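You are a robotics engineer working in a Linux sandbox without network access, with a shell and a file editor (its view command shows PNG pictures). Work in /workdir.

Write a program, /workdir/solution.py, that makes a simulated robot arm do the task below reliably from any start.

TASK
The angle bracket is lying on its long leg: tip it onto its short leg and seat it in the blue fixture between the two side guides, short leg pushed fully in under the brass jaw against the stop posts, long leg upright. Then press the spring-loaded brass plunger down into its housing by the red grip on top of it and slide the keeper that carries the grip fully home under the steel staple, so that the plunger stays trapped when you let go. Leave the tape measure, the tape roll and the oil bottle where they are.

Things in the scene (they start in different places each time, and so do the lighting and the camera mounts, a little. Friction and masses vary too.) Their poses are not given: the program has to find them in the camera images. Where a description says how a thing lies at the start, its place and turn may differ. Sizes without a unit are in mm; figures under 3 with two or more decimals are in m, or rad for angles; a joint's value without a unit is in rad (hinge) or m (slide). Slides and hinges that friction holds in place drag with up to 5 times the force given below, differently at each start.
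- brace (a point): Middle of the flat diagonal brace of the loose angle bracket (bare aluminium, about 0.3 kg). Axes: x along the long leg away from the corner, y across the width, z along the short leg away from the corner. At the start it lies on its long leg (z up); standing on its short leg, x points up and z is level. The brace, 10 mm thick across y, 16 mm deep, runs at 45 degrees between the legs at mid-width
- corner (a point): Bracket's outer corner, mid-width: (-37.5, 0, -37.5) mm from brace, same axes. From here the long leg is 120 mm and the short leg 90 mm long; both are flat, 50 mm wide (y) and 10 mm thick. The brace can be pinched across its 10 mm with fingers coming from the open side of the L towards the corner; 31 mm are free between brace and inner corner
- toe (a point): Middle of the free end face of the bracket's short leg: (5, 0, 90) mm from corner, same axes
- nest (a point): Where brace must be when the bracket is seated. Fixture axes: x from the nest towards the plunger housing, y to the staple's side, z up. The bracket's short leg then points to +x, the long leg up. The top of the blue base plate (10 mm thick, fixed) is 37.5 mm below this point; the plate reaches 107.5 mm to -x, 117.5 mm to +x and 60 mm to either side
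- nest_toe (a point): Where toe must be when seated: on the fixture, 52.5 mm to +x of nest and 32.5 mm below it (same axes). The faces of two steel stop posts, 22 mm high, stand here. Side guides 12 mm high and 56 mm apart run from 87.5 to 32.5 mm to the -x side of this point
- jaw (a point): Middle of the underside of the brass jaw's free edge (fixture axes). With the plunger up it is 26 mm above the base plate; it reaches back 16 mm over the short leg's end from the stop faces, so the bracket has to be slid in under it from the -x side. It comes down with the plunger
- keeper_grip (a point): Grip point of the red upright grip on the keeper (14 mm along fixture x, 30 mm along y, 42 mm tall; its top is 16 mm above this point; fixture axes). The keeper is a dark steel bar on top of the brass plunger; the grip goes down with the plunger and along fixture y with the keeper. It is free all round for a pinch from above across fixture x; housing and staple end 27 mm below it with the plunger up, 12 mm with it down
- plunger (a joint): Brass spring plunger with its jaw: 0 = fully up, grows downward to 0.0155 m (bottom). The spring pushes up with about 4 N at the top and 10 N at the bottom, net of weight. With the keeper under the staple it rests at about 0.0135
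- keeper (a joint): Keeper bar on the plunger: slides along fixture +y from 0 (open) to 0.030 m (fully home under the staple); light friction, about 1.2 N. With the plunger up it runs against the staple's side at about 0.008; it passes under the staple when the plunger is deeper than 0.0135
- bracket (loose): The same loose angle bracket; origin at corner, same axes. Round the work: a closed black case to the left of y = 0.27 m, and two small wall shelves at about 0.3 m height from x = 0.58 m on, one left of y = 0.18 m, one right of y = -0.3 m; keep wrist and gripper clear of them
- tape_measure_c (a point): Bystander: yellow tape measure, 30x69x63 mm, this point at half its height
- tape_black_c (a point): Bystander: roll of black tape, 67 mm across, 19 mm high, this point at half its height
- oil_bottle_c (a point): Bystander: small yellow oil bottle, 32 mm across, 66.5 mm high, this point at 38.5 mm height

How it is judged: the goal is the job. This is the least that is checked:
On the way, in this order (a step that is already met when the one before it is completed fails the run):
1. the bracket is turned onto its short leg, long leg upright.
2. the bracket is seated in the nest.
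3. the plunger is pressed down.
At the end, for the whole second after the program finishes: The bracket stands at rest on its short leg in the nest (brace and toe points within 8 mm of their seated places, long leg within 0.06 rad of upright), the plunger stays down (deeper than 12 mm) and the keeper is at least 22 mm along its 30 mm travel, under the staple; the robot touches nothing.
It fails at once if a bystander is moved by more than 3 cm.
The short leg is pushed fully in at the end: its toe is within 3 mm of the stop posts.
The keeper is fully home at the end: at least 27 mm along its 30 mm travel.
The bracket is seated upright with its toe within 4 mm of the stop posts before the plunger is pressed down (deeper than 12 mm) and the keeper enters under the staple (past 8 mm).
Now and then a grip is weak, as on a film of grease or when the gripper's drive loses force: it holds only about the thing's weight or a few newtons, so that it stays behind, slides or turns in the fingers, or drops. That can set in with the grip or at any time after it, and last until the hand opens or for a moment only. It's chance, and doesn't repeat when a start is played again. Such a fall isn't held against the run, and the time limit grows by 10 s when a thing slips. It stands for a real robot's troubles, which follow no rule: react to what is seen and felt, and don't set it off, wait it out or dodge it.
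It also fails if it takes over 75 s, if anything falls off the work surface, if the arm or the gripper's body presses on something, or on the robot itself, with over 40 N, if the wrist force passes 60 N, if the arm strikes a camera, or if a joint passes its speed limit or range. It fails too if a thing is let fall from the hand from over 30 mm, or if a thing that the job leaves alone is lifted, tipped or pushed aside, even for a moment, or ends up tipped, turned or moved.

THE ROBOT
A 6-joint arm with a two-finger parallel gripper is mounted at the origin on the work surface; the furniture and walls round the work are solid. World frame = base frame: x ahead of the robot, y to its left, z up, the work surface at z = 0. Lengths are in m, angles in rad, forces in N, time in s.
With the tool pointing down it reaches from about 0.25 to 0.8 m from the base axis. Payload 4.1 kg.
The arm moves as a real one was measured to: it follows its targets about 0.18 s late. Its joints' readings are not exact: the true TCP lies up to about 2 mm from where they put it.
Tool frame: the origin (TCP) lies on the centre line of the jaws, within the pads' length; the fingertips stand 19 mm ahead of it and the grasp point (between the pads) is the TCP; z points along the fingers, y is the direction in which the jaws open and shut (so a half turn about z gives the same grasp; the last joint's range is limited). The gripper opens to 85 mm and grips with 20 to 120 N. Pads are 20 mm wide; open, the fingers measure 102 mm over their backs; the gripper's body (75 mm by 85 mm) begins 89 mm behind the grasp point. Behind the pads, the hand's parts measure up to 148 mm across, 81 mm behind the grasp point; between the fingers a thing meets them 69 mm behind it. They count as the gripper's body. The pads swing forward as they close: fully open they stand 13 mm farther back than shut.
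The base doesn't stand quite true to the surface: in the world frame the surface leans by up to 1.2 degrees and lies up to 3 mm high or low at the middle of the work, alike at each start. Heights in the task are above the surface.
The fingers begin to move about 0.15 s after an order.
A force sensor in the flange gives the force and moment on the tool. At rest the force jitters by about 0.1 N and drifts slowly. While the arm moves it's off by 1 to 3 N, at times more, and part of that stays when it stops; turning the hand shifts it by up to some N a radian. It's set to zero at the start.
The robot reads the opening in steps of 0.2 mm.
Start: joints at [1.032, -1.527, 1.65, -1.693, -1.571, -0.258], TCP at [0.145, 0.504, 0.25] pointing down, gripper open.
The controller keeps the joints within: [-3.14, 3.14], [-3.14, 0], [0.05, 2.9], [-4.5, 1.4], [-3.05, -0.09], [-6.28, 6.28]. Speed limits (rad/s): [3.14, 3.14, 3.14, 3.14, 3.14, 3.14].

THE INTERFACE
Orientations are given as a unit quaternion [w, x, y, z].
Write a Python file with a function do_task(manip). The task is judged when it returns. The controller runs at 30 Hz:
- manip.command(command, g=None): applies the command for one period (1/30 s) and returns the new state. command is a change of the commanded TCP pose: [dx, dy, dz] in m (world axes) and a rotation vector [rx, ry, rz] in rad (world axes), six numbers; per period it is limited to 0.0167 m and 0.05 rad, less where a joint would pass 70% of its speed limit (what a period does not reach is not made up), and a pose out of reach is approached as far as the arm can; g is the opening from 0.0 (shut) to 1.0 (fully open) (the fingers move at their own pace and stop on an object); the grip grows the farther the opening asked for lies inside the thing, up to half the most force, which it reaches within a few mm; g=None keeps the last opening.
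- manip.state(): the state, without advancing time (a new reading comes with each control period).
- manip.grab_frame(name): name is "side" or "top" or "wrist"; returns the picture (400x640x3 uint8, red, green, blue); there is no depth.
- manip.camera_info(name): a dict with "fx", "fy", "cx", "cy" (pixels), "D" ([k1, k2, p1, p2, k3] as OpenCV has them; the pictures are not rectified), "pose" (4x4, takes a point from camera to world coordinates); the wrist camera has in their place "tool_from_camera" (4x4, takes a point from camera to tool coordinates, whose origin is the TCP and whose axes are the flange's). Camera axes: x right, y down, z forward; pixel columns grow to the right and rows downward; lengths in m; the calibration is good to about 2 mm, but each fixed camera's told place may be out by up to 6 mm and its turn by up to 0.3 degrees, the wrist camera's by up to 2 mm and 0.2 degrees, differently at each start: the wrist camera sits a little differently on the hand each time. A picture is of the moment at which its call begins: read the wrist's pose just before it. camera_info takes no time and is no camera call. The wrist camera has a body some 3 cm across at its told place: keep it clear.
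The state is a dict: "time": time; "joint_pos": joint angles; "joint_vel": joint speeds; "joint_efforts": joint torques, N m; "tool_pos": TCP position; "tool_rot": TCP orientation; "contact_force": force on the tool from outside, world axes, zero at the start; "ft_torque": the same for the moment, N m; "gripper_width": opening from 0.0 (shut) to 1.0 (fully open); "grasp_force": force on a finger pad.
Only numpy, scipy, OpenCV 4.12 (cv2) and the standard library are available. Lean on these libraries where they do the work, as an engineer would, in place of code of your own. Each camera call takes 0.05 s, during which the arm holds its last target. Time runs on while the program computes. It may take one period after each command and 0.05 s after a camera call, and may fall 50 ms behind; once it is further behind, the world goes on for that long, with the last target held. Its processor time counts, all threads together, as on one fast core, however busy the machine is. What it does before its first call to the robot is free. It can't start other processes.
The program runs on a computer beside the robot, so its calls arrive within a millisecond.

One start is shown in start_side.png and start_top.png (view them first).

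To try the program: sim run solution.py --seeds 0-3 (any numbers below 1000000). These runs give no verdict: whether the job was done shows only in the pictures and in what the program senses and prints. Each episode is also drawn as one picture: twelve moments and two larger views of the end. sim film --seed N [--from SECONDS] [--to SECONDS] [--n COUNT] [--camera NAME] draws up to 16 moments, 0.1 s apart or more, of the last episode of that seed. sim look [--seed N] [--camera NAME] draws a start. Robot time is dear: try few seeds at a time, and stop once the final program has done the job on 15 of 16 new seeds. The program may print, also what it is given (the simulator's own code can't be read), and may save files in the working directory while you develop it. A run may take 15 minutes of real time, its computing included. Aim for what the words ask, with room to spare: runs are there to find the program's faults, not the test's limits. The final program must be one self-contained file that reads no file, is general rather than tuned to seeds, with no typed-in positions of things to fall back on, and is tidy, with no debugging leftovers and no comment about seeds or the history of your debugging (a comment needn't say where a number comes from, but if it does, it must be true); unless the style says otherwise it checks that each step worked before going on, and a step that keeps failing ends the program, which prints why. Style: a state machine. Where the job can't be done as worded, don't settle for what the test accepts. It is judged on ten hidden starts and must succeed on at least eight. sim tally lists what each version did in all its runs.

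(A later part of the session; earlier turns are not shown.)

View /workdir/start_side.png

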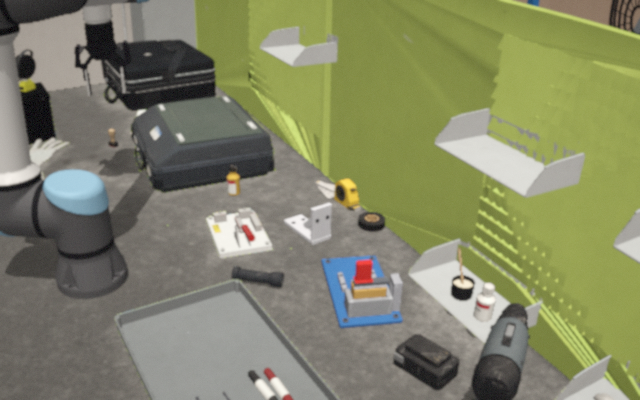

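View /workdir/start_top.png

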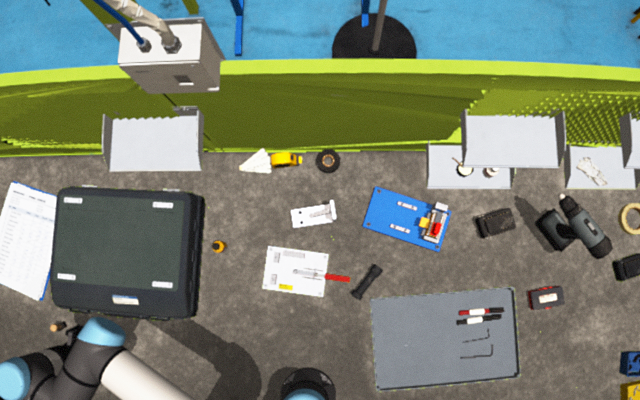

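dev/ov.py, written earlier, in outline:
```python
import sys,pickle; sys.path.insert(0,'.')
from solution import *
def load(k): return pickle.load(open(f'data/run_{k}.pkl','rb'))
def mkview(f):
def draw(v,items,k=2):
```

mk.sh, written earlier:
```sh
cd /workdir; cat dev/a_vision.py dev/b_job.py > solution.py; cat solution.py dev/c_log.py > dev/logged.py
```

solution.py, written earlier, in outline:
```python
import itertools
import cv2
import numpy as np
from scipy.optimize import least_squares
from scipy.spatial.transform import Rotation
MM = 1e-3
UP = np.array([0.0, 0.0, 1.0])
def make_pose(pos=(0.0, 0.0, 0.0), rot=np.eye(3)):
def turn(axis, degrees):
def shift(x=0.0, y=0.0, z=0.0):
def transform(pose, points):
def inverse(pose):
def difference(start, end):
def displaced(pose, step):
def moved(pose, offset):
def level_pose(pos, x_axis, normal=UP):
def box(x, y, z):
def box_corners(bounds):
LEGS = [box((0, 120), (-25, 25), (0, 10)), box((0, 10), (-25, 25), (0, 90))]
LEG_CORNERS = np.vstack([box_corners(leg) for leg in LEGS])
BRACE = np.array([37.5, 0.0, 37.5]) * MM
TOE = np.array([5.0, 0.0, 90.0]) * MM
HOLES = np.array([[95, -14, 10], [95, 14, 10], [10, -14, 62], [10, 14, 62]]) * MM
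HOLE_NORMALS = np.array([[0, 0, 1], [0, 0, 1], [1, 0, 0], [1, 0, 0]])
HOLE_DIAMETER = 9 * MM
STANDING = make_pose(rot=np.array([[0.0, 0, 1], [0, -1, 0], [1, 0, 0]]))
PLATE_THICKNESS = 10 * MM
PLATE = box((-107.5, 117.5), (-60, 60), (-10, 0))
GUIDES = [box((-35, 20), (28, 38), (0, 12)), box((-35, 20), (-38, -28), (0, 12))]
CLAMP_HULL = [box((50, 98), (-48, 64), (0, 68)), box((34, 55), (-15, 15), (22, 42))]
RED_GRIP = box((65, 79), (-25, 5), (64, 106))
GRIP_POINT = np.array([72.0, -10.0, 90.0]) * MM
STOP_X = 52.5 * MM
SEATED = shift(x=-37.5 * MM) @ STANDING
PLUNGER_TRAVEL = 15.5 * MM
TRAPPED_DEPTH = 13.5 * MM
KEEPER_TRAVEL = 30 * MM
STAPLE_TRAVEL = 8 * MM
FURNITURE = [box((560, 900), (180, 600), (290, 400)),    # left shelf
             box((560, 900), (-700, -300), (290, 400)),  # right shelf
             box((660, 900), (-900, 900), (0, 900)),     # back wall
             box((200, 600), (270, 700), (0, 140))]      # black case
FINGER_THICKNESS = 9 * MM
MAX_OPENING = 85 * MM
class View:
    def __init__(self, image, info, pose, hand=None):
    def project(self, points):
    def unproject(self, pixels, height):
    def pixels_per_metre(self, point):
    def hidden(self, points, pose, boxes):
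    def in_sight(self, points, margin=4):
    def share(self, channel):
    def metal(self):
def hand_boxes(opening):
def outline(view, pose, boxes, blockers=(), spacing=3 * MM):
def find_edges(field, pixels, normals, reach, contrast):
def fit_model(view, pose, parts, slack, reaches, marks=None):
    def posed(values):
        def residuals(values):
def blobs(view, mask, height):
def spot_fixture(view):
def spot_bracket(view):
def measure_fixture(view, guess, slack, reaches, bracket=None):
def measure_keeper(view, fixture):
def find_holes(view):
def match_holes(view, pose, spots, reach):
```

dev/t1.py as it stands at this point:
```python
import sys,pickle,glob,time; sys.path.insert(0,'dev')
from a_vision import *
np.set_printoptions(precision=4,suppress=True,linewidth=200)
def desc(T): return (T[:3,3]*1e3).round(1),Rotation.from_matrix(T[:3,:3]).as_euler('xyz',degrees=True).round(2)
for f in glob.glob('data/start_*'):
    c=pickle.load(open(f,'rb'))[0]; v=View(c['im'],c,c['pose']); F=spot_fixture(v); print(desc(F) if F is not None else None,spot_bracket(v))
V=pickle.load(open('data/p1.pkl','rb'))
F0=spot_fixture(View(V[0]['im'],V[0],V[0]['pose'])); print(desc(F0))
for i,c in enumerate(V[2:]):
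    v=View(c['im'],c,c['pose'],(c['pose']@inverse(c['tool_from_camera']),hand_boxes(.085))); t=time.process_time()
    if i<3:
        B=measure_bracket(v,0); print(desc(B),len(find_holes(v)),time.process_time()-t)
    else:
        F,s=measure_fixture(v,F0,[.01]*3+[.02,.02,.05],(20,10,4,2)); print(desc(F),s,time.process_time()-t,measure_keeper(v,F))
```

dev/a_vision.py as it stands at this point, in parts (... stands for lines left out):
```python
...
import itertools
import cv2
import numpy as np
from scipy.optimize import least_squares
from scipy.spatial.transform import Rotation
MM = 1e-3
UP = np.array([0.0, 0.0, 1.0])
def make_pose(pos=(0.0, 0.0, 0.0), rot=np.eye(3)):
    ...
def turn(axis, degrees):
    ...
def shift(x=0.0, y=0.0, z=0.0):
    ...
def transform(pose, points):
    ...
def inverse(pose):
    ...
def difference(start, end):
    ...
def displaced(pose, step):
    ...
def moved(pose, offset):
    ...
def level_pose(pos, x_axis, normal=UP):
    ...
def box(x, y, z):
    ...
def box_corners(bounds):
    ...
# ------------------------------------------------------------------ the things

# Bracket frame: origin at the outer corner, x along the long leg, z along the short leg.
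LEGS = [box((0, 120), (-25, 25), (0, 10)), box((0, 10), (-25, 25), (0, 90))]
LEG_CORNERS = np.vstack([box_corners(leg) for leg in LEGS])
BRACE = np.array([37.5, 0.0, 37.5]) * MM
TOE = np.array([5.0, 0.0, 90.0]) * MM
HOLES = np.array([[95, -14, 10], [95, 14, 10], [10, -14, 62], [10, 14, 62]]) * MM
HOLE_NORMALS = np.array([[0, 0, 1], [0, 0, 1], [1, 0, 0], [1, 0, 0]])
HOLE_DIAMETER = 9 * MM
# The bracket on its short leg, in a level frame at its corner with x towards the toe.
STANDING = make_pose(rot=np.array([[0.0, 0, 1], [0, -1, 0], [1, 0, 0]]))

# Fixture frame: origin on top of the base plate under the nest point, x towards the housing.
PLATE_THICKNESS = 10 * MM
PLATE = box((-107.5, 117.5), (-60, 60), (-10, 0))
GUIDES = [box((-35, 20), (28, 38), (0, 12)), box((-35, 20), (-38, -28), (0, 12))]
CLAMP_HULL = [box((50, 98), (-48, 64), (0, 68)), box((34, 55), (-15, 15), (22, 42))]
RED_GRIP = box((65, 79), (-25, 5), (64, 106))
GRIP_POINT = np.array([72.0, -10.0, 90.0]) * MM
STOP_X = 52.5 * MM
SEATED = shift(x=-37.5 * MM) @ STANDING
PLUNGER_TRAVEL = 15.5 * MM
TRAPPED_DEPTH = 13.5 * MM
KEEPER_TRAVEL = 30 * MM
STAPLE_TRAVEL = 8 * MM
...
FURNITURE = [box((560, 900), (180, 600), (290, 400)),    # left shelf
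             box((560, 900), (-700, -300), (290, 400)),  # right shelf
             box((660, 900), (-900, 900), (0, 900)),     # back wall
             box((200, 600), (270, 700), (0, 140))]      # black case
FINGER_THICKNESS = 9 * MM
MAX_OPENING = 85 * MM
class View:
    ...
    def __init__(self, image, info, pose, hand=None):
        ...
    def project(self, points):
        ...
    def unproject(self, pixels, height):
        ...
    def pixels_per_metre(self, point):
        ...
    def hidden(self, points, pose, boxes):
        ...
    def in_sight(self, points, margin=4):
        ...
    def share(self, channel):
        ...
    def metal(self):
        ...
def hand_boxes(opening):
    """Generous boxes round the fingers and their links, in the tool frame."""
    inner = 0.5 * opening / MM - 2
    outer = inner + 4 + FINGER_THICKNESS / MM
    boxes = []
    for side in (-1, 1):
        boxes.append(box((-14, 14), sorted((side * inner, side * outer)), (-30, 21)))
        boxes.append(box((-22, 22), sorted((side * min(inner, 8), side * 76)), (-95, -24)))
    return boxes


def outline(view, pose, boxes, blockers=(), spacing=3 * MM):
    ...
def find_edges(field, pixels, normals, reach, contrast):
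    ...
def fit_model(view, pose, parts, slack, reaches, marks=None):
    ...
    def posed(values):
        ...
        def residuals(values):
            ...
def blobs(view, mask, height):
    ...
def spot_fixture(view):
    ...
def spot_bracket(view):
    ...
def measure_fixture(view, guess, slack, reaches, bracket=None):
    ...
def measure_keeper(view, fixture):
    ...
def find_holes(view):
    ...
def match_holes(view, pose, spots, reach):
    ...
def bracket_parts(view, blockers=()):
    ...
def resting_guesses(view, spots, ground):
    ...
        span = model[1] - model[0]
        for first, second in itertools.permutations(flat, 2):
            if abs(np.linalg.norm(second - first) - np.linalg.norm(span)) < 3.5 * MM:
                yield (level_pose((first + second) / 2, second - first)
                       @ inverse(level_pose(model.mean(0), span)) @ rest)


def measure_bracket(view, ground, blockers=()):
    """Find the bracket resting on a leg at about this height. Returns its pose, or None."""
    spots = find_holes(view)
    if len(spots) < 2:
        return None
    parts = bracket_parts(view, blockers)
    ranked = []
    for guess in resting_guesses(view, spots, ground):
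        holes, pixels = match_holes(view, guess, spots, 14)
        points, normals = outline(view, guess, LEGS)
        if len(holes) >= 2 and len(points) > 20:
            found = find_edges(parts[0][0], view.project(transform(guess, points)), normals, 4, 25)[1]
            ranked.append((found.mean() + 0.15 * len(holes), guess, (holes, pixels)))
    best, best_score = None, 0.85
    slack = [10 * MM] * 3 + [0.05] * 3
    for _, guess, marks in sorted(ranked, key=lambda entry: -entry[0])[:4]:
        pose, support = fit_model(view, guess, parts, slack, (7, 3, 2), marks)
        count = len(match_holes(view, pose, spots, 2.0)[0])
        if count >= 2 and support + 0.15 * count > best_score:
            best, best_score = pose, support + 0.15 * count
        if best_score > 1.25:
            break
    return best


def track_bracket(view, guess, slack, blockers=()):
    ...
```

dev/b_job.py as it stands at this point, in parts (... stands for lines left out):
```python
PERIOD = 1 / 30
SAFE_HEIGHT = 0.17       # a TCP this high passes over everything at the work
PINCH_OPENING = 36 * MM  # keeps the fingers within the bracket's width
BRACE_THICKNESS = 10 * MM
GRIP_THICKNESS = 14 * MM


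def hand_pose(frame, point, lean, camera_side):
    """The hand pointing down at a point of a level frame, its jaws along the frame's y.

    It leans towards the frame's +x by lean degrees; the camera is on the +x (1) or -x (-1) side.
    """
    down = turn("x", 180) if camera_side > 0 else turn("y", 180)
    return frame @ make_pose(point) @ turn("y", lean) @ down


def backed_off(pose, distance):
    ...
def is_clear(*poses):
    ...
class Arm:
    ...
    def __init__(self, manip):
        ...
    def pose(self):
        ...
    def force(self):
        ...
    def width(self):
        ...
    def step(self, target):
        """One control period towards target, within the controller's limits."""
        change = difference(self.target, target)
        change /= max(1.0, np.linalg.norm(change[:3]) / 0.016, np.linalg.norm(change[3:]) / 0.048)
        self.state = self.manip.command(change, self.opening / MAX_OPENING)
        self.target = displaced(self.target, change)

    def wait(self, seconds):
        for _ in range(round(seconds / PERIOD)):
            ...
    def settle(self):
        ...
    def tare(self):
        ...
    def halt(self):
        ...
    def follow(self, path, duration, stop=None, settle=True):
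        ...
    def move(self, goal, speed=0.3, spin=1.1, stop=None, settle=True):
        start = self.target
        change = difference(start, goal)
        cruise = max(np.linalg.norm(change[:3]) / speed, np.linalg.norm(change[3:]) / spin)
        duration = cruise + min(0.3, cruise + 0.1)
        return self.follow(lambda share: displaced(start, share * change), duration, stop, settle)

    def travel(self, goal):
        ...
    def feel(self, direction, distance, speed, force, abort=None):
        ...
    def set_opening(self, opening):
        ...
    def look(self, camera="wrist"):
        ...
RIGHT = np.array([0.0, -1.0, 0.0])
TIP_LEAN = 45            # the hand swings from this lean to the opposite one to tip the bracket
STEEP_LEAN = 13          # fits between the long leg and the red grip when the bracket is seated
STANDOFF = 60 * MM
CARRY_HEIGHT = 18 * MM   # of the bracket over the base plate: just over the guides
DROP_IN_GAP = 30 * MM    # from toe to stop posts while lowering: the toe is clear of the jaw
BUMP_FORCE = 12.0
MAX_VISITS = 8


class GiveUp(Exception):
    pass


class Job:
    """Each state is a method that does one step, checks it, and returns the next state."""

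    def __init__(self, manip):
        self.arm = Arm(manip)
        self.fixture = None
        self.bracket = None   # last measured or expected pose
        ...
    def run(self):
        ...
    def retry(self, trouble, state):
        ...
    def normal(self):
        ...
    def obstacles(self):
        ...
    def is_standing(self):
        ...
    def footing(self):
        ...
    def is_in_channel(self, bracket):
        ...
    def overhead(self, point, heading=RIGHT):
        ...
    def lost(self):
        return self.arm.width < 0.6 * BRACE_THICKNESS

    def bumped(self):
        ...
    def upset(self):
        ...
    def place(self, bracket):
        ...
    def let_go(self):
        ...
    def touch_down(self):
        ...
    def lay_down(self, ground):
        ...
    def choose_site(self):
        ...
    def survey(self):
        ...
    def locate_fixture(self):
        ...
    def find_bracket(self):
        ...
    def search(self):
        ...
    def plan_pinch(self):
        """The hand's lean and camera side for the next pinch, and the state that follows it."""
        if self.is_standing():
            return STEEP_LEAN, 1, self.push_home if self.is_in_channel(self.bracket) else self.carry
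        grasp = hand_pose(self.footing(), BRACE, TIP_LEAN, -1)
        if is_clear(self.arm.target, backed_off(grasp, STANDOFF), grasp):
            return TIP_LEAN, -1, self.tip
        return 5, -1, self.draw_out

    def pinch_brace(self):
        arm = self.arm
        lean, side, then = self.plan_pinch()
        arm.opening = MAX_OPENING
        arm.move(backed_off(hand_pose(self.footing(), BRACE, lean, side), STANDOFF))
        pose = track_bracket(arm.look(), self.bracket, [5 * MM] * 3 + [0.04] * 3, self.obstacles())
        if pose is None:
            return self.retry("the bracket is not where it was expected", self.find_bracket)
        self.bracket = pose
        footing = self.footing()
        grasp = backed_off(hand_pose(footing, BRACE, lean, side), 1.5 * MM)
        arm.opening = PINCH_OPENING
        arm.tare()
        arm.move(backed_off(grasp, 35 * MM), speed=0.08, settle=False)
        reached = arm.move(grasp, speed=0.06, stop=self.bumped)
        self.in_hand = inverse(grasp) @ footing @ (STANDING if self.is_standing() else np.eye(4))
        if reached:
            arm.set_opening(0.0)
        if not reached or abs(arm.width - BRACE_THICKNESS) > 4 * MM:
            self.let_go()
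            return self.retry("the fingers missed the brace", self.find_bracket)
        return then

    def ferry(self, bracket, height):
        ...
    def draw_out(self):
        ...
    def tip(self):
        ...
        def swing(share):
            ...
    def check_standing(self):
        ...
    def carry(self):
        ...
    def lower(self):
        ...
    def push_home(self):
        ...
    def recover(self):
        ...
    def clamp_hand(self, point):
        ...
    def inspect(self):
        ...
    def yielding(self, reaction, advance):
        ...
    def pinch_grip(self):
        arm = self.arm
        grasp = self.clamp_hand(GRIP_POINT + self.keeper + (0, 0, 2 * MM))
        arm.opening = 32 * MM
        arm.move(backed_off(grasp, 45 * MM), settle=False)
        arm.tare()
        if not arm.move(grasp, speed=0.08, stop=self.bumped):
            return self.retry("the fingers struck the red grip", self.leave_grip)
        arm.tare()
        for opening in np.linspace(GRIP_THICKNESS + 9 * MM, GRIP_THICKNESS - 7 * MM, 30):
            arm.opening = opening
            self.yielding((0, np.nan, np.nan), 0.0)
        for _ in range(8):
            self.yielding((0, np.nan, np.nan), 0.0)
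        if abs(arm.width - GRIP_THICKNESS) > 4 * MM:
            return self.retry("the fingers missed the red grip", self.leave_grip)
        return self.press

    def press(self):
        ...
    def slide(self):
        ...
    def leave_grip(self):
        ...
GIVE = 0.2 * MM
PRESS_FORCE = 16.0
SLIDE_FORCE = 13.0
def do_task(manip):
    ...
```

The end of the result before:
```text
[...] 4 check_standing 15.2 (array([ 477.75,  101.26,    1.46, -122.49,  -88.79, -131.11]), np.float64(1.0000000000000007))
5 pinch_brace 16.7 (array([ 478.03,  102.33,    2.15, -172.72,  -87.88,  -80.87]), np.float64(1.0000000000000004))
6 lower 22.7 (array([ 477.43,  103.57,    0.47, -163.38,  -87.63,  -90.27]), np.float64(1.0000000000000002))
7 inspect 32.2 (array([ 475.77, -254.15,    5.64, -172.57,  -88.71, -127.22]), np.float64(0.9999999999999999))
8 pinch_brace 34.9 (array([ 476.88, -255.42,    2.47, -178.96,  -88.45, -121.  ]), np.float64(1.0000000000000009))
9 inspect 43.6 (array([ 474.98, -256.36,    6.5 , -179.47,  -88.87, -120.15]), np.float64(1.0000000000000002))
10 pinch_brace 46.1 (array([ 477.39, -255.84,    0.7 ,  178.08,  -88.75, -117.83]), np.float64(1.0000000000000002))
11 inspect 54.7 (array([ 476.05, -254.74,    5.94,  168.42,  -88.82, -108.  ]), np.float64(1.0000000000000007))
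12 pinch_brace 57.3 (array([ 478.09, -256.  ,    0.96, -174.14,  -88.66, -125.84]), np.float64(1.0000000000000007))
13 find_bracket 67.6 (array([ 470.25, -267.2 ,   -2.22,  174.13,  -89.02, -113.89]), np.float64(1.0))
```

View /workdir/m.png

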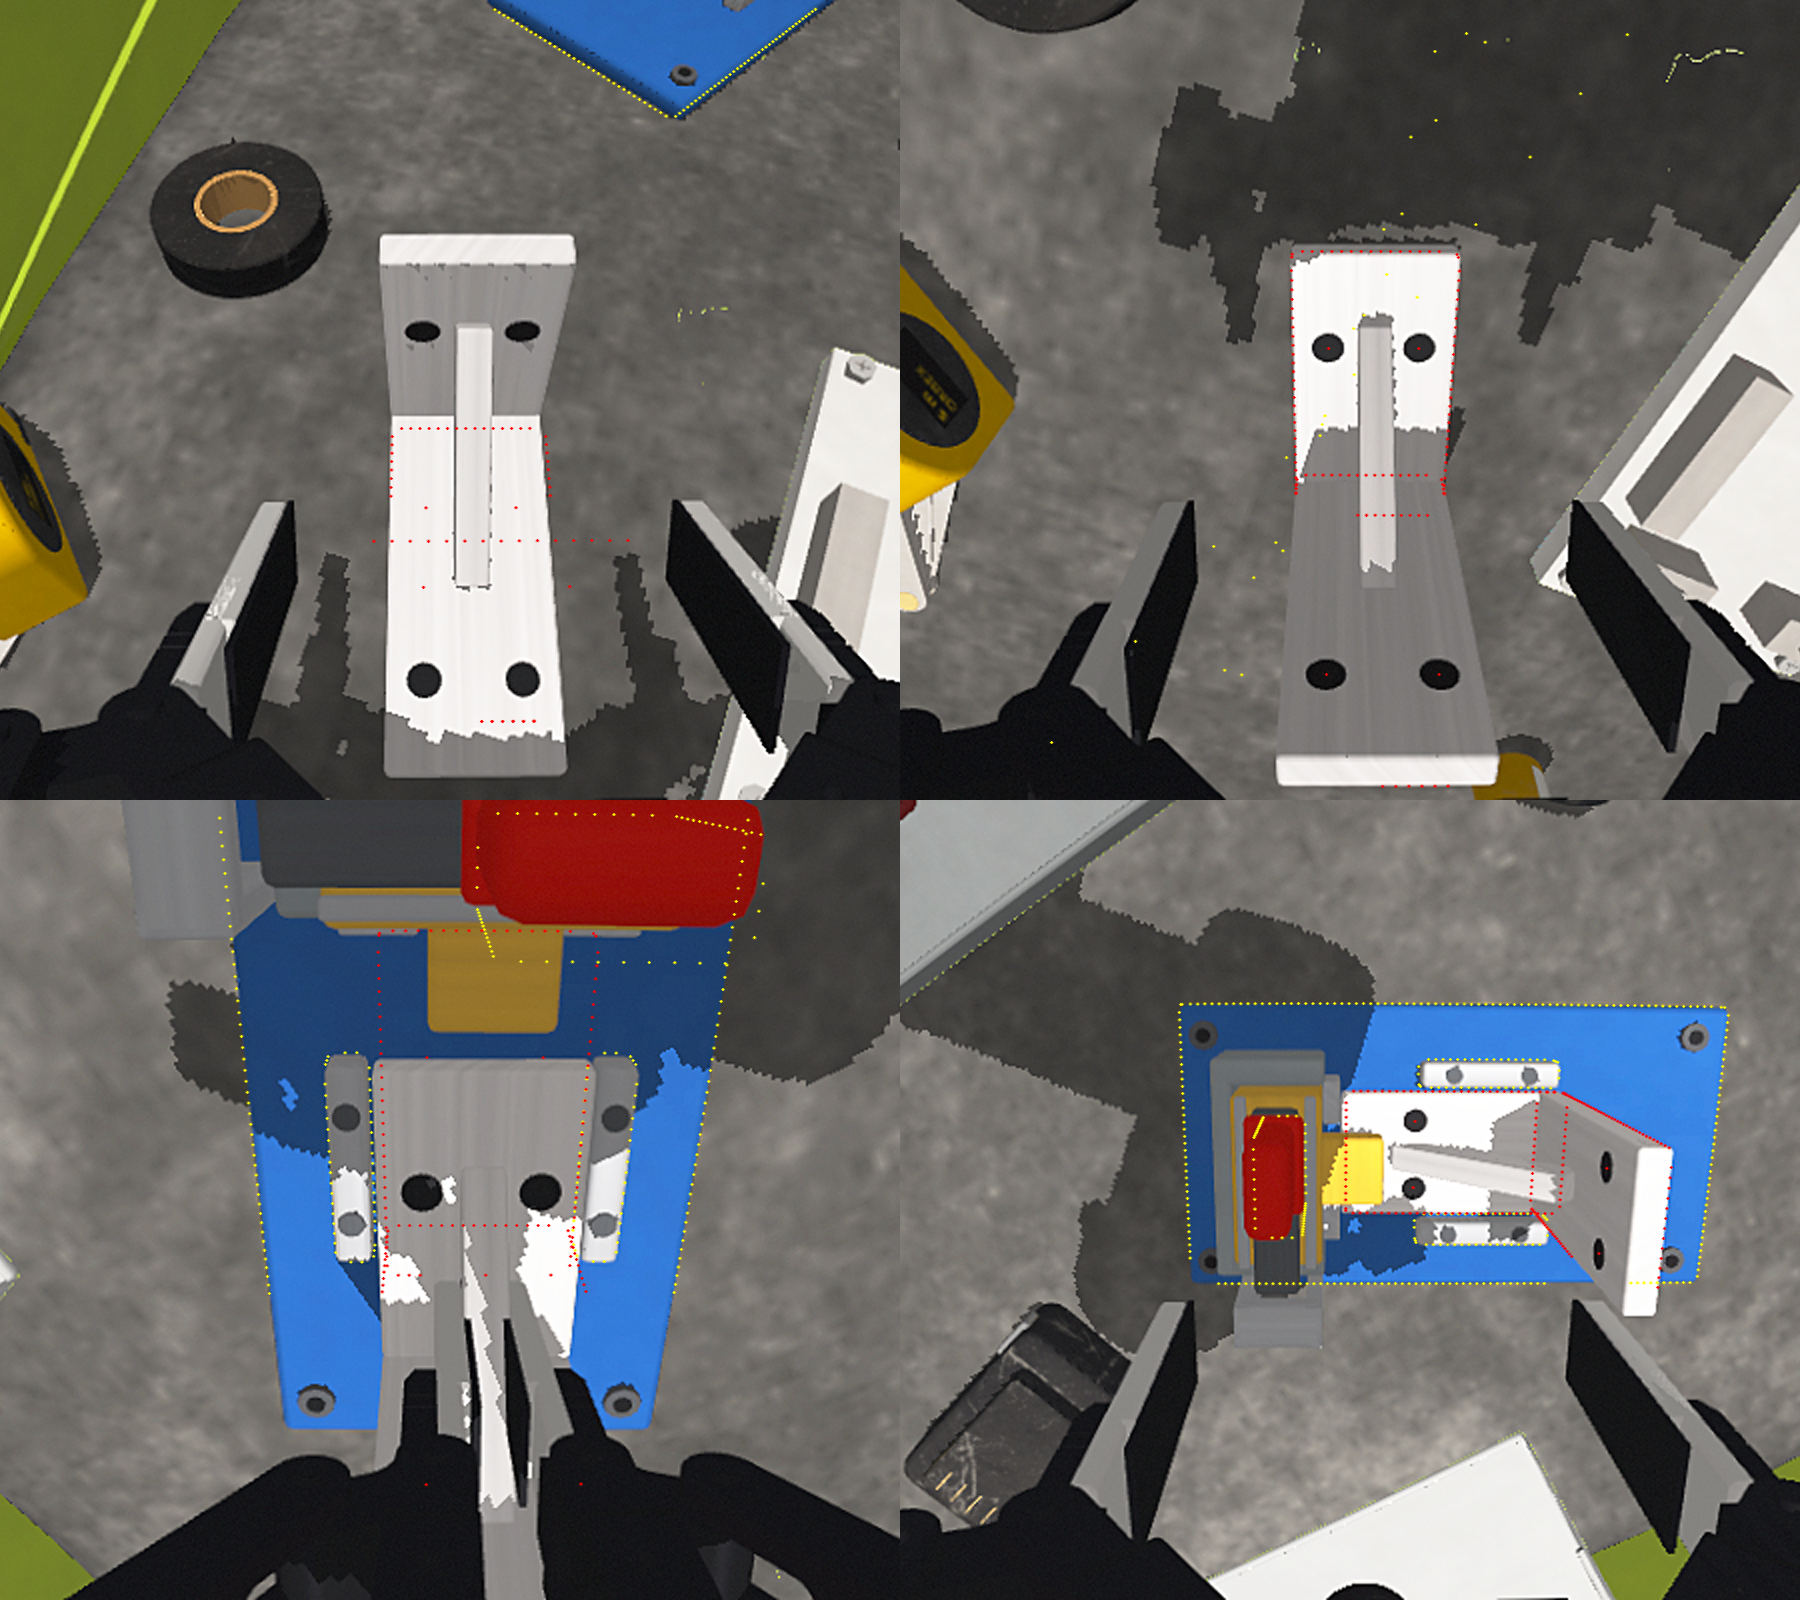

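```bash
cd /workdir; sed -i 's/side \* min(inner, 8)/side * min(inner, 26)/' dev/a_vision.py; sh dev/mk.sh; cat > dev/cal.py <<'E'
import sys; sys.path.insert(0,'dev')
from ov import *
import solution as S
log,fr=load(262118)
for n,s,tg,g in log[-85::5]: print(round(s['time'],2),s['joint_pos'],s['tool_pos'],tg,s['tool_rot'])
F=fr[13]['fixture']; B=measure_bracket(mkview(fr[13]),F[2,3]-.005,[(F,CLAMP_HULL+GUIDES)]); print(desc(inverse(F)@B))
V=pickle.load(open('data/p1.pkl','rb'))
views=[View(c['im'],c,c['pose'],(c['pose']@inverse(c['tool_from_camera']),hand_boxes(.085))) for c in V[2:]]
data=[(v,measure_bracket(v,0)) for v in views[:3]]+[(mkview(fr[i]),fr[i]['bracket']) for i in (3,4,5)]
for v,B in data:
    P,s=fit_model(v,B,bracket_parts(v),[.01]*3+[.05]*3,(6,3,2,2))
    h,px=match_holes(v,P,find_holes(v),10); out=[]
    for hh,p in zip(h,px):
        I=inverse(P); o=transform(I,v.eye); d=transform(I,v.unproject([p],0)[0])-o; ax=2 if hh[0]>.05 else 0
        out.append((o+d*(.01-o[ax])/d[ax])*1e3)
    print(round(s,2),desc(P)[:3],np.array(out).round(1).tolist())
E
python3 dev/cal.py
```

```text
67.27 [-0.67 -1.56  1.93 -2.1  -1.76 -5.38] [ 0.45 -0.26  0.18] [ 0.45 -0.26  0.18] [-0.09 -0.7   0.71 -0.09]
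67.43 [-0.66 -1.56  1.94 -2.11 -1.77 -5.39] [ 0.45 -0.26  0.18] [ 0.45 -0.26  0.18] [-0.09 -0.7   0.7  -0.09]
67.6 [-0.66 -1.56  1.94 -2.11 -1.78 -5.39] [ 0.45 -0.26  0.18] [ 0.45 -0.26  0.18] [-0.09 -0.7   0.7  -0.09]
68.12 [-0.66 -1.56  1.94 -2.12 -1.78 -5.39] [ 0.45 -0.26  0.18] [ 0.45 -0.26  0.18] [ 0.09  0.7  -0.7   0.09]
68.29 [-0.67 -1.57  1.97 -2.16 -1.76 -5.46] [ 0.45 -0.26  0.18] [ 0.45 -0.26  0.17] [ 0.08  0.72 -0.68  0.1 ]
68.46 [-0.71 -1.6   2.03 -2.25 -1.7  -5.62] [ 0.45 -0.26  0.17] [ 0.45 -0.26  0.17] [ 0.07  0.76 -0.63  0.12]
68.62 [-0.76 -1.63  2.1  -2.35 -1.62 -5.82] [ 0.45 -0.26  0.17] [ 0.45 -0.26  0.16] [ 0.05  0.81 -0.57  0.15]
68.79 [-0.82 -1.65  2.16 -2.43 -1.52 -6.03] [ 0.45 -0.26  0.16] [ 0.45 -0.27  0.15] [ 0.03  0.85 -0.5   0.18]
68.96 [-0.86 -1.65  2.2  -2.5  -1.43 -6.21] [ 0.46 -0.26  0.15] [ 0.45 -0.27  0.15] [ 0.01  0.88 -0.43  0.2 ]
69.12 [-0.81 -1.62  2.22 -2.58 -1.39 -6.27] [ 0.49 -0.24  0.15] [ 0.45 -0.27  0.14] [-0.    0.9  -0.37  0.22]
69.29 [-0.72 -1.57  2.22 -2.68 -1.37 -6.27] [ 0.52 -0.2   0.14] [ 0.45 -0.27  0.13] [-0.02  0.91 -0.33  0.25]
69.46 [-0.64 -1.51  2.22 -2.78 -1.35 -6.27] [ 0.56 -0.16  0.13] [ 0.45 -0.28  0.13] [-0.03  0.92 -0.28  0.27]
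69.62 [-0.55 -1.46  2.22 -2.88 -1.33 -6.27] [ 0.59 -0.12  0.13] [ 0.45 -0.28  0.12] [-0.04  0.93 -0.23  0.29]
69.79 [-0.48 -1.4   2.22 -2.99 -1.31 -6.27] [ 0.61 -0.08  0.12] [ 0.45 -0.28  0.11] [-0.05  0.93 -0.19  0.31]
69.96 [-0.4  -1.33  2.21 -3.1  -1.28 -6.27] [ 0.63 -0.04  0.11] [ 0.45 -0.29  0.11] [-0.07  0.93 -0.15  0.33]
70.12 [-0.34 -1.27  2.2  -3.2  -1.25 -6.27] [0.65 0.01 0.11] [ 0.45 -0.29  0.1 ] [-0.09  0.92 -0.11  0.36]
70.29 [-0.27 -1.2   2.19 -3.31 -1.21 -6.27] [0.67 0.06 0.1 ] [ 0.45 -0.29  0.09] [-0.12  0.92 -0.07  0.38]
[ -41.3     0.31   -1.06 -158.92  -88.9   -20.86]
0.96 [505.63  -0.74  -4.41] [[95.4, -14.0, 10.0], [95.4, 14.3, 10.0], [10.0, -13.9, 60.7], [10.0, 14.5, 60.5]]
0.78 [505.45  -2.33  -2.42] [[95.3, -14.0, 10.0], [95.2, 14.4, 10.0], [10.0, -13.9, 60.4], [10.0, 14.4, 60.3]]
0.7 [505.85   4.13 -14.63] [[94.7, -15.0, 10.0], [94.7, 14.2, 10.0]]
1.0 [508.3    0.57  -5.84] [[95.3, -14.1, 10.0], [95.3, 14.1, 10.0], [10.0, -14.0, 60.8], [10.0, 14.3, 60.9]]
0.97 [477.98 102.44   2.02] [[95.2, -14.0, 10.0], [95.2, 14.1, 10.0], [10.0, -14.1, 60.7], [10.0, 14.2, 60.6]]
0.85 [477.08 104.3    0.34] [[95.1, -14.0, 10.0], [95.1, 14.3, 10.0], [10.0, -14.1, 62.6], [10.0, 14.2, 62.6]]
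```

```bash
cd /workdir; sed -i 's/\[10, -14, 62\], \[10, 14, 62\]/[10, -14, 60], [10, 14, 60]/' dev/a_vision.py; sh dev/mk.sh; cat > dev/cal2.py <<'E'
import sys; sys.path.insert(0,'dev')
from ov import *
log,fr=load(262118)
V=pickle.load(open('data/p1.pkl','rb'))
views=[View(c['im'],c,c['pose'],(c['pose']@inverse(c['tool_from_camera']),hand_boxes(.085))) for c in V[5:]]+[mkview(fr[i]) for i in (1,6,7,8,13)]
F0=fr[2]['fixture']; Fs=[]
def res(v,F,field,boxes,blk,c=22):
    p,n=outline(v,F,boxes,blk); 
    if not len(p): return
    w=transform(F,p); o,f=find_edges(field,v.project(w),n,3,c); o=o/v.pixels_per_metre(w.mean(0))*1e3; out={}
    for b in boxes:
      for ax in (0,1):
        for sd in (0,1):
            m=f&(abs(p[:,ax]-b[sd,ax])<1e-6)&np.all((p>=b[0]-1e-6)&(p<=b[1]+1e-6),axis=1)
            if m.sum()>1: out.setdefault('-+'[sd]+'xy'[ax],[]).append((round(float(np.median(o[m])),1),int(np.median(p[m,2])*1e3)))
    return out
for k,v in enumerate(views):
    br=None if k<6 else F0@SEATED
    F,s=measure_fixture(v,F0,[.01]*3+[.02,.02,.05],(8,4,2,2),br); Fs.append(F)
    blk=[(F,CLAMP_HULL+[RED_GRIP])]+([(br,LEGS)] if br is not None else [])
    print(k,desc(F),round(s,2),'\n   plate',res(v,F,v.share(2),[PLATE],blk),'\n   guides',res(v,F,-v.share(2),GUIDES,blk))
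    if k in (7,8,9):
        B=track_bracket(v,F@SEATED,[.2*MM,3*MM,5*MM,.03,.002,.002],[(F,CLAMP_HULL+GUIDES+[RED_GRIP])]); print('   toe',transform(inverse(F)@B,TOE)*1e3)
        h,px=match_holes(v,B,find_holes(v),5); I=inverse(F); o=transform(I,v.eye)
        for hh,p in zip(h,px):
            d=transform(I,v.unproject([p],0)[0])-o
            if hh[0]<.05: print('   hole',(o+d*(.01-o[2])/d[2])*1e3)
# red grip: fit box bounds to silhouettes
def hullfit(x,show=False):
    b=np.array(x).reshape(2,3)*MM; r=[]
    for k in (0,1,2,3,4,5,7):
        v,F=views[k],Fs[k]; m=(v.share(0)>110).astype(np.uint8); n,l,st,ce=cv2.connectedComponentsWithStats(m)
        c=v.project(transform(F,GRIP_POINT))[0]; j=1+np.argmin(np.linalg.norm(ce[1:]-c,axis=1)+1e3*(st[1:,4]<300)); P=np.argwhere(l==j)[:,::-1]
        Q=v.project(transform(F,box_corners(b)))
        for ax in (0,1):
            d=np.diff(v.project(transform(F,[GRIP_POINT,GRIP_POINT+np.eye(3)[ax]*.01])),axis=0)[0]; d=np.array([-d[1],d[0]])/np.linalg.norm(d)
            r+=[(P@d).max()+.3-(Q@d).max(),(P@d).min()-.3-(Q@d).min()]
    return np.array(r)
R=least_squares(hullfit,[65,-25,64,79,5,106]);print(R.x,R.fun.reshape(-1,4))
E
python3 dev/cal2.py
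```

```text
0 [ 455.09 -289.34    3.61   -0.33    0.92 -119.92] 0.92 
   plate {'-x': [(0.0, 0)], '+x': [(-0.2, 0)], '-y': [(0.1, 0)], '+y': [(-0.1, 0)]} 
   guides {'-x': [(-0.3, 3), (-1.3, 3)], '+x': [(-0.8, 9), (-0.3, 9)], '-y': [(-1.0, 0), (-0.2, 0)], '+y': [(0.0, 12), (-0.1, 12)]}
1 [ 455.62 -290.57    1.91   -0.12    0.97 -119.85] 0.88 
   plate {'-x': [(0.0, -10)], '+x': [(0.2, 0)], '-y': [(0.0, -10)], '+y': [(-0.0, 0)]} 
   guides {'-x': [(-1.1, 3), (-1.3, 3)], '+x': [(-0.6, 9), (-0.1, 9)], '-y': [(-1.5, 0), (-0.3, 0)], '+y': [(-0.1, 12), (-0.7, 12)]}
2 [ 455.5  -289.62    4.54   -0.18    0.83 -119.84] 0.95 
   plate {'-x': [(0.0, 0)], '+x': [(0.1, -10)], '-y': [(-0.1, 0)], '+y': [(0.0, 0)]} 
   guides {'-x': [(-0.3, 9), (-0.8, 9)], '+x': [(-1.0, 3), (-1.1, 3)], '-y': [(-0.1, 12), (-0.0, 12)], '+y': [(-0.2, 0), (-1.0, 0)]}
3 [ 458.25 -291.1     3.67   -1.07    1.31 -119.83] 0.84 
   plate {'-x': [(-0.0, 0)], '+x': [(0.0, -10)], '-y': [(0.0, -10)], '+y': [(0.0, 0)]} 
   guides {'-x': [(-0.1, 9), (0.1, 9)], '+x': [(-1.6, 7), (-1.9, 3)], '-y': [(-1.4, 0), (-0.2, 0)], '+y': [(-0.3, 12), (-1.6, 12)]}
4 [ 456.55 -289.78    3.46    0.21    0.69 -119.85] 0.99 
   plate {'-x': [(0.0, 0)], '+x': [(0.0, 0)], '-y': [(-0.0, 0)], '+y': [(-0.1, 0)]} 
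   guides {'-x': [(-0.9, 9), (-0.7, 9)], '+x': [(-0.7, 3), (-0.9, 3)], '-y': [(-0.6, 0), (-0.1, 12)], '+y': [(-0.1, 12), (-0.2, 0)]}
5 [ 456.81 -288.93    3.33    0.31    1.1  -119.87] 0.99 
   plate {'-x': [(0.0, 0)], '-y': [(-0.1, 0)], '+y': [(-0.1, 0)]} 
   guides {'-x': [(-0.7, 9), (-0.7, 9)], '+x': [(-0.8, 9), (-1.0, 9)], '-y': [(-0.2, 0), (0.1, 12)], '+y': [(0.0, 12), (-0.5, 0)]}
6 [ 457.06 -288.3     3.3     0.14    0.8  -119.9 ] 0.99 
   plate {'-y': [(-0.0, 0)], '+y': [(-0.0, 0)]} 
   guides {'-x': [(-0.6, 9), (-0.4, 12)], '+x': [(-0.1, 3), (-0.1, 3)], '-y': [(-0.4, 0), (0.1, 12)], '+y': [(0.1, 12)]}
7 [ 456.38 -290.13    3.49   -0.08    0.93 -119.89] 1.0 
   plate {'-x': [(0.0, 0)], '+x': [(0.1, 0)], '-y': [(-0.0, -10)], '+y': [(-0.1, 0)]} 
   guides {'+x': [(-0.6, 3), (-0.7, 3)], '-y': [(-1.1, 0), (-0.8, 0)], '+y': [(-0.0, 12), (-0.2, 12)], '-x': [(-0.7, 9)]}
   toe [51.85  0.07  5.24]
   hole [21.96 14.12 10.  ]
   hole [ 22.02 -14.18  10.  ]
8 [ 457.36 -288.76    3.6     0.13    1.14 -119.92] 0.97 
   plate {'-x': [(0.1, 0)], '+x': [(1.0, -10)], '-y': [(-0.0, 0)], '+y': [(-0.0, 0)]} 
   guides {'-x': [(-0.3, 9), (-0.8, 9)], '+x': [(-0.3, 6)], '-y': [(-0.4, 0), (0.1, 12)], '+y': [(0.1, 12), (-0.8, 0)]}
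   toe [52.17 -0.38  6.75]
   hole [21.43 13.67 10.  ]
9 [ 456.99 -288.22    2.75    0.13    1.28 -119.84] 1.0 
   plate {'-x': [(0.0, 0)], '-y': [(-0.0, 0)], '+y': [(-0.0, 0)]} 
   guides {'+x': [(-0.8, 9), (-0.7, 9)], '-y': [(-0.3, 0), (0.1, 12)], '+y': [(0.0, 12), (-0.5, 0)]}
   toe [52.16  1.08  5.02]
   hole [22.37 15.06 10.  ]
   hole [ 22.49 -13.02  10.  ]
[ 67.29 -25.06  64.83  83.89   6.28 104.46] [[ 1.71  0.94 -0.24 -0.01]
 [-0.72 -0.17  4.36  3.02]
 [-0.92 -1.44  1.24  1.49]
 [ 1.82  1.2   1.14  1.06]
 [-1.11  0.37 -1.01 -1.81]
 [-1.32 -1.74 -1.41 -0.89]
 [ 1.12  0.78 -1.93 -2.26]]
```

```bash
cd /workdir; python3 - <<'E'
s=open('dev/a_vision.py').read()
s=s.replace("RED_GRIP = box((65, 79), (-25, 5), (64, 106))","RED_GRIP = box((67.5, 81.5), (-25, 5), (64, 106))").replace("[72.0, -10.0, 90.0]","[74.5, -10.0, 90.0]")
s=s.replace("GUIDES = [box((-35, 20), (28, 38), (0, 12)), box((-35, 20), (-38, -28), (0, 12))]","GUIDES = [box((-34.4, 19.4), (28, 38), (1, 12)), box((-34.4, 19.4), (-38, -28), (1, 12))]")
s=s.replace("CLAMP_HULL = [box((50, 98), (-48, 64), (0, 68))","CLAMP_HULL = [box((50, 102), (-48, 64), (0, 68))")
s=s.replace("HOLE_DIAMETER = 9 * MM\n","")
a=s.index("def measure_bracket"); 
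s=s[:a]+'''def bracket_score(view, pose, spots, support, blockers, reach):
    """The outline's support, plus a bonus for each hole seen and less a fine for each one missing."""
    world = transform(pose, HOLES)
    rays = view.eye - world
    facing = np.sum((HOLE_NORMALS @ pose[:3, :3].T) * rays, axis=1) / np.linalg.norm(rays, axis=1) > 0.4
    due = facing & view.in_sight(world, 8) & ~view.hidden(world, pose, LEGS)
    for frame, hull in blockers:
        due &= ~view.hidden(world, frame, hull)
    seen = len(match_holes(view, pose, spots, reach)[0])
    return support + 0.15 * seen - 0.1 * max(0, due.sum() - seen)


def measure_bracket(view, ground, blockers=()):
    """Find the bracket resting on a leg at about this height. Returns its pose, or None."""
    spots = find_holes(view)
    if len(spots) < 2:
        return None
    parts = bracket_parts(view, blockers)
    ranked = []
    for guess in resting_guesses(view, spots, ground):
        if view.in_sight(transform(guess, LEG_CORNERS)).mean() < 0.6:
            continue
        marks = match_holes(view, guess, spots, 14)
        points, normals = outline(view, guess, LEGS)
        if len(marks[0]) >= 2:
            found = find_edges(parts[0][0], view.project(transform(guess, points)), normals, 4, 25)[1]
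            ranked.append((bracket_score(view, guess, spots, found.mean(), blockers, 14), guess, marks))
    best, best_score = None, 0.9
    slack = [10 * MM] * 3 + [0.05] * 3
    for _, guess, marks in sorted(ranked, key=lambda entry: -entry[0])[:6]:
        pose, support = fit_model(view, guess, parts, slack, (7, 3, 2), marks)
        score = bracket_score(view, pose, spots, support, blockers, 2.0)
        height = transform(pose, LEG_CORNERS)[:, 2].min() - ground
        if score > best_score and abs(height) < 18 * MM:
            best, best_score = pose, score
        if best_score > 1.35:
            break
    return best


def track_bracket(view, guess, slack, blockers=()):
    """Refine a bracket pose that is nearly known. Returns None if the picture disagrees."""
    spots = find_holes(view)
    marks = match_holes(view, guess, spots, 16)
    if not len(marks[0]):
        return None
    pose, support = fit_model(view, guess, bracket_parts(view, blockers), slack, (8, 4, 2), marks)
    return pose if bracket_score(view, pose, spots, support, blockers, 2.5) > 0.7 else None
'''
open('dev/a_vision.py','w').write(s)
s=open('dev/b_job.py').read()
s=s.replace('''class GiveUp(Exception):
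    pass


''','')
s=s.replace('''def hand_pose(''','''class GiveUp(Exception):
    """The job cannot go on; the message says why."""


def hand_pose(''',1)
s=s.replace('''        self.target = displaced(self.target, change)
''','''        self.target = displaced(self.target, change)
        if np.linalg.norm(self.target[:3, 3] - self.state["tool_pos"]) > 0.08:
            raise GiveUp("the arm does not follow its orders")
''')
s=s.replace('''        change = difference(start, goal)
        cruise''','''        change = difference(start, goal)
        angle = np.linalg.norm(change[3:])
        base_turn = np.arctan2(goal[1, 3], goal[0, 3]) - np.arctan2(start[1, 3], start[0, 3])
        if angle > 2 and abs(self.state["joint_pos"][5] + base_turn - change[5]) > 4:
            change[3:] *= 1 - 2 * np.pi / angle  # the long way round spares the last joint's range
        cruise''')
s=s.replace("return self.arm.width < 0.6 * BRACE_THICKNESS","return self.arm.width < 0.35 * BRACE_THICKNESS")
s=s.replace("abs(arm.width - BRACE_THICKNESS) > 4 * MM","self.lost() or arm.width > BRACE_THICKNESS + 3 * MM")
s=s.replace("if abs(arm.width - GRIP_THICKNESS) > 4 * MM:","if not 0.5 * GRIP_THICKNESS < arm.width < GRIP_THICKNESS + 4 * MM:")
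s=s.replace("        if is_clear(self.arm.target, backed_off(grasp, STANDOFF), grasp):","        points_left = -self.bracket[:3, 0] @ RIGHT > np.cos(np.radians(40))\n        if points_left and is_clear(self.arm.target, backed_off(grasp, STANDOFF), grasp):")
open('dev/b_job.py','w').write(s)
E
sh dev/mk.sh; sim run dev/logged.py --seeds 0
```

```text
seed 0: stopped at 75.00 s: out of time (75.0 s, 2.46 s of it while the program computed)
  peaks (forces smoothed over 0.04 s; joint_speed as a share of its limit): {'wrist_N': 29.88, 'joint_speed': 0.36}
  printed:
      0.0 s  survey
      0.0 s  locate_fixture
      3.9 s  find_bracket
      6.1 s  pinch_brace
     10.3 s  tip
     14.9 s  check_standing
     15.3 s  pinch_brace
     19.3 s  carry
     22.8 s  lower
     24.9 s  push_home
     29.6 s  inspect
             toe 1.6 mm from the posts, keeper at -0.5 mm
     32.4 s  pinch_grip
     35.8 s  press
     37.7 s  slide
     40.0 s  leave_grip
     40.4 s  inspect
             toe 1.3 mm from the posts, keeper at 27.5 mm
     41.8 s  pinch_grip
     45.2 s  press
     46.2 s  slide
     47.5 s  leave_grip
     47.9 s  inspect
             toe 1.3 mm from the posts, keeper at 27.2 mm
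     49.2 s  pinch_grip
     52.6 s  press
     53.7 s  slide
     55.0 s  leave_grip
     55.4 s  inspect
             toe 1.3 mm from the posts, keeper at 27.2 mm
     56.7 s  pinch_grip
     60.4 s  press
     61.4 s  slide
     62.8 s  leave_grip
     63.1 s  inspect
             toe 1.3 mm from the posts, keeper at 27.2 mm
     64.5 s  pinch_grip
     68.0 s  press
     69.0 s  slide
     70.4 s  leave_grip
     70.8 s  inspect
             toe 1.1 mm from the posts, keeper at 27.2 mm
     72.2 s  pinch_grip
    log 262118 normal [-0.008  -0.0191  0.9998]
seed 0 drawn, picture: /workdir/pics/film_29_0.png
1 run
```

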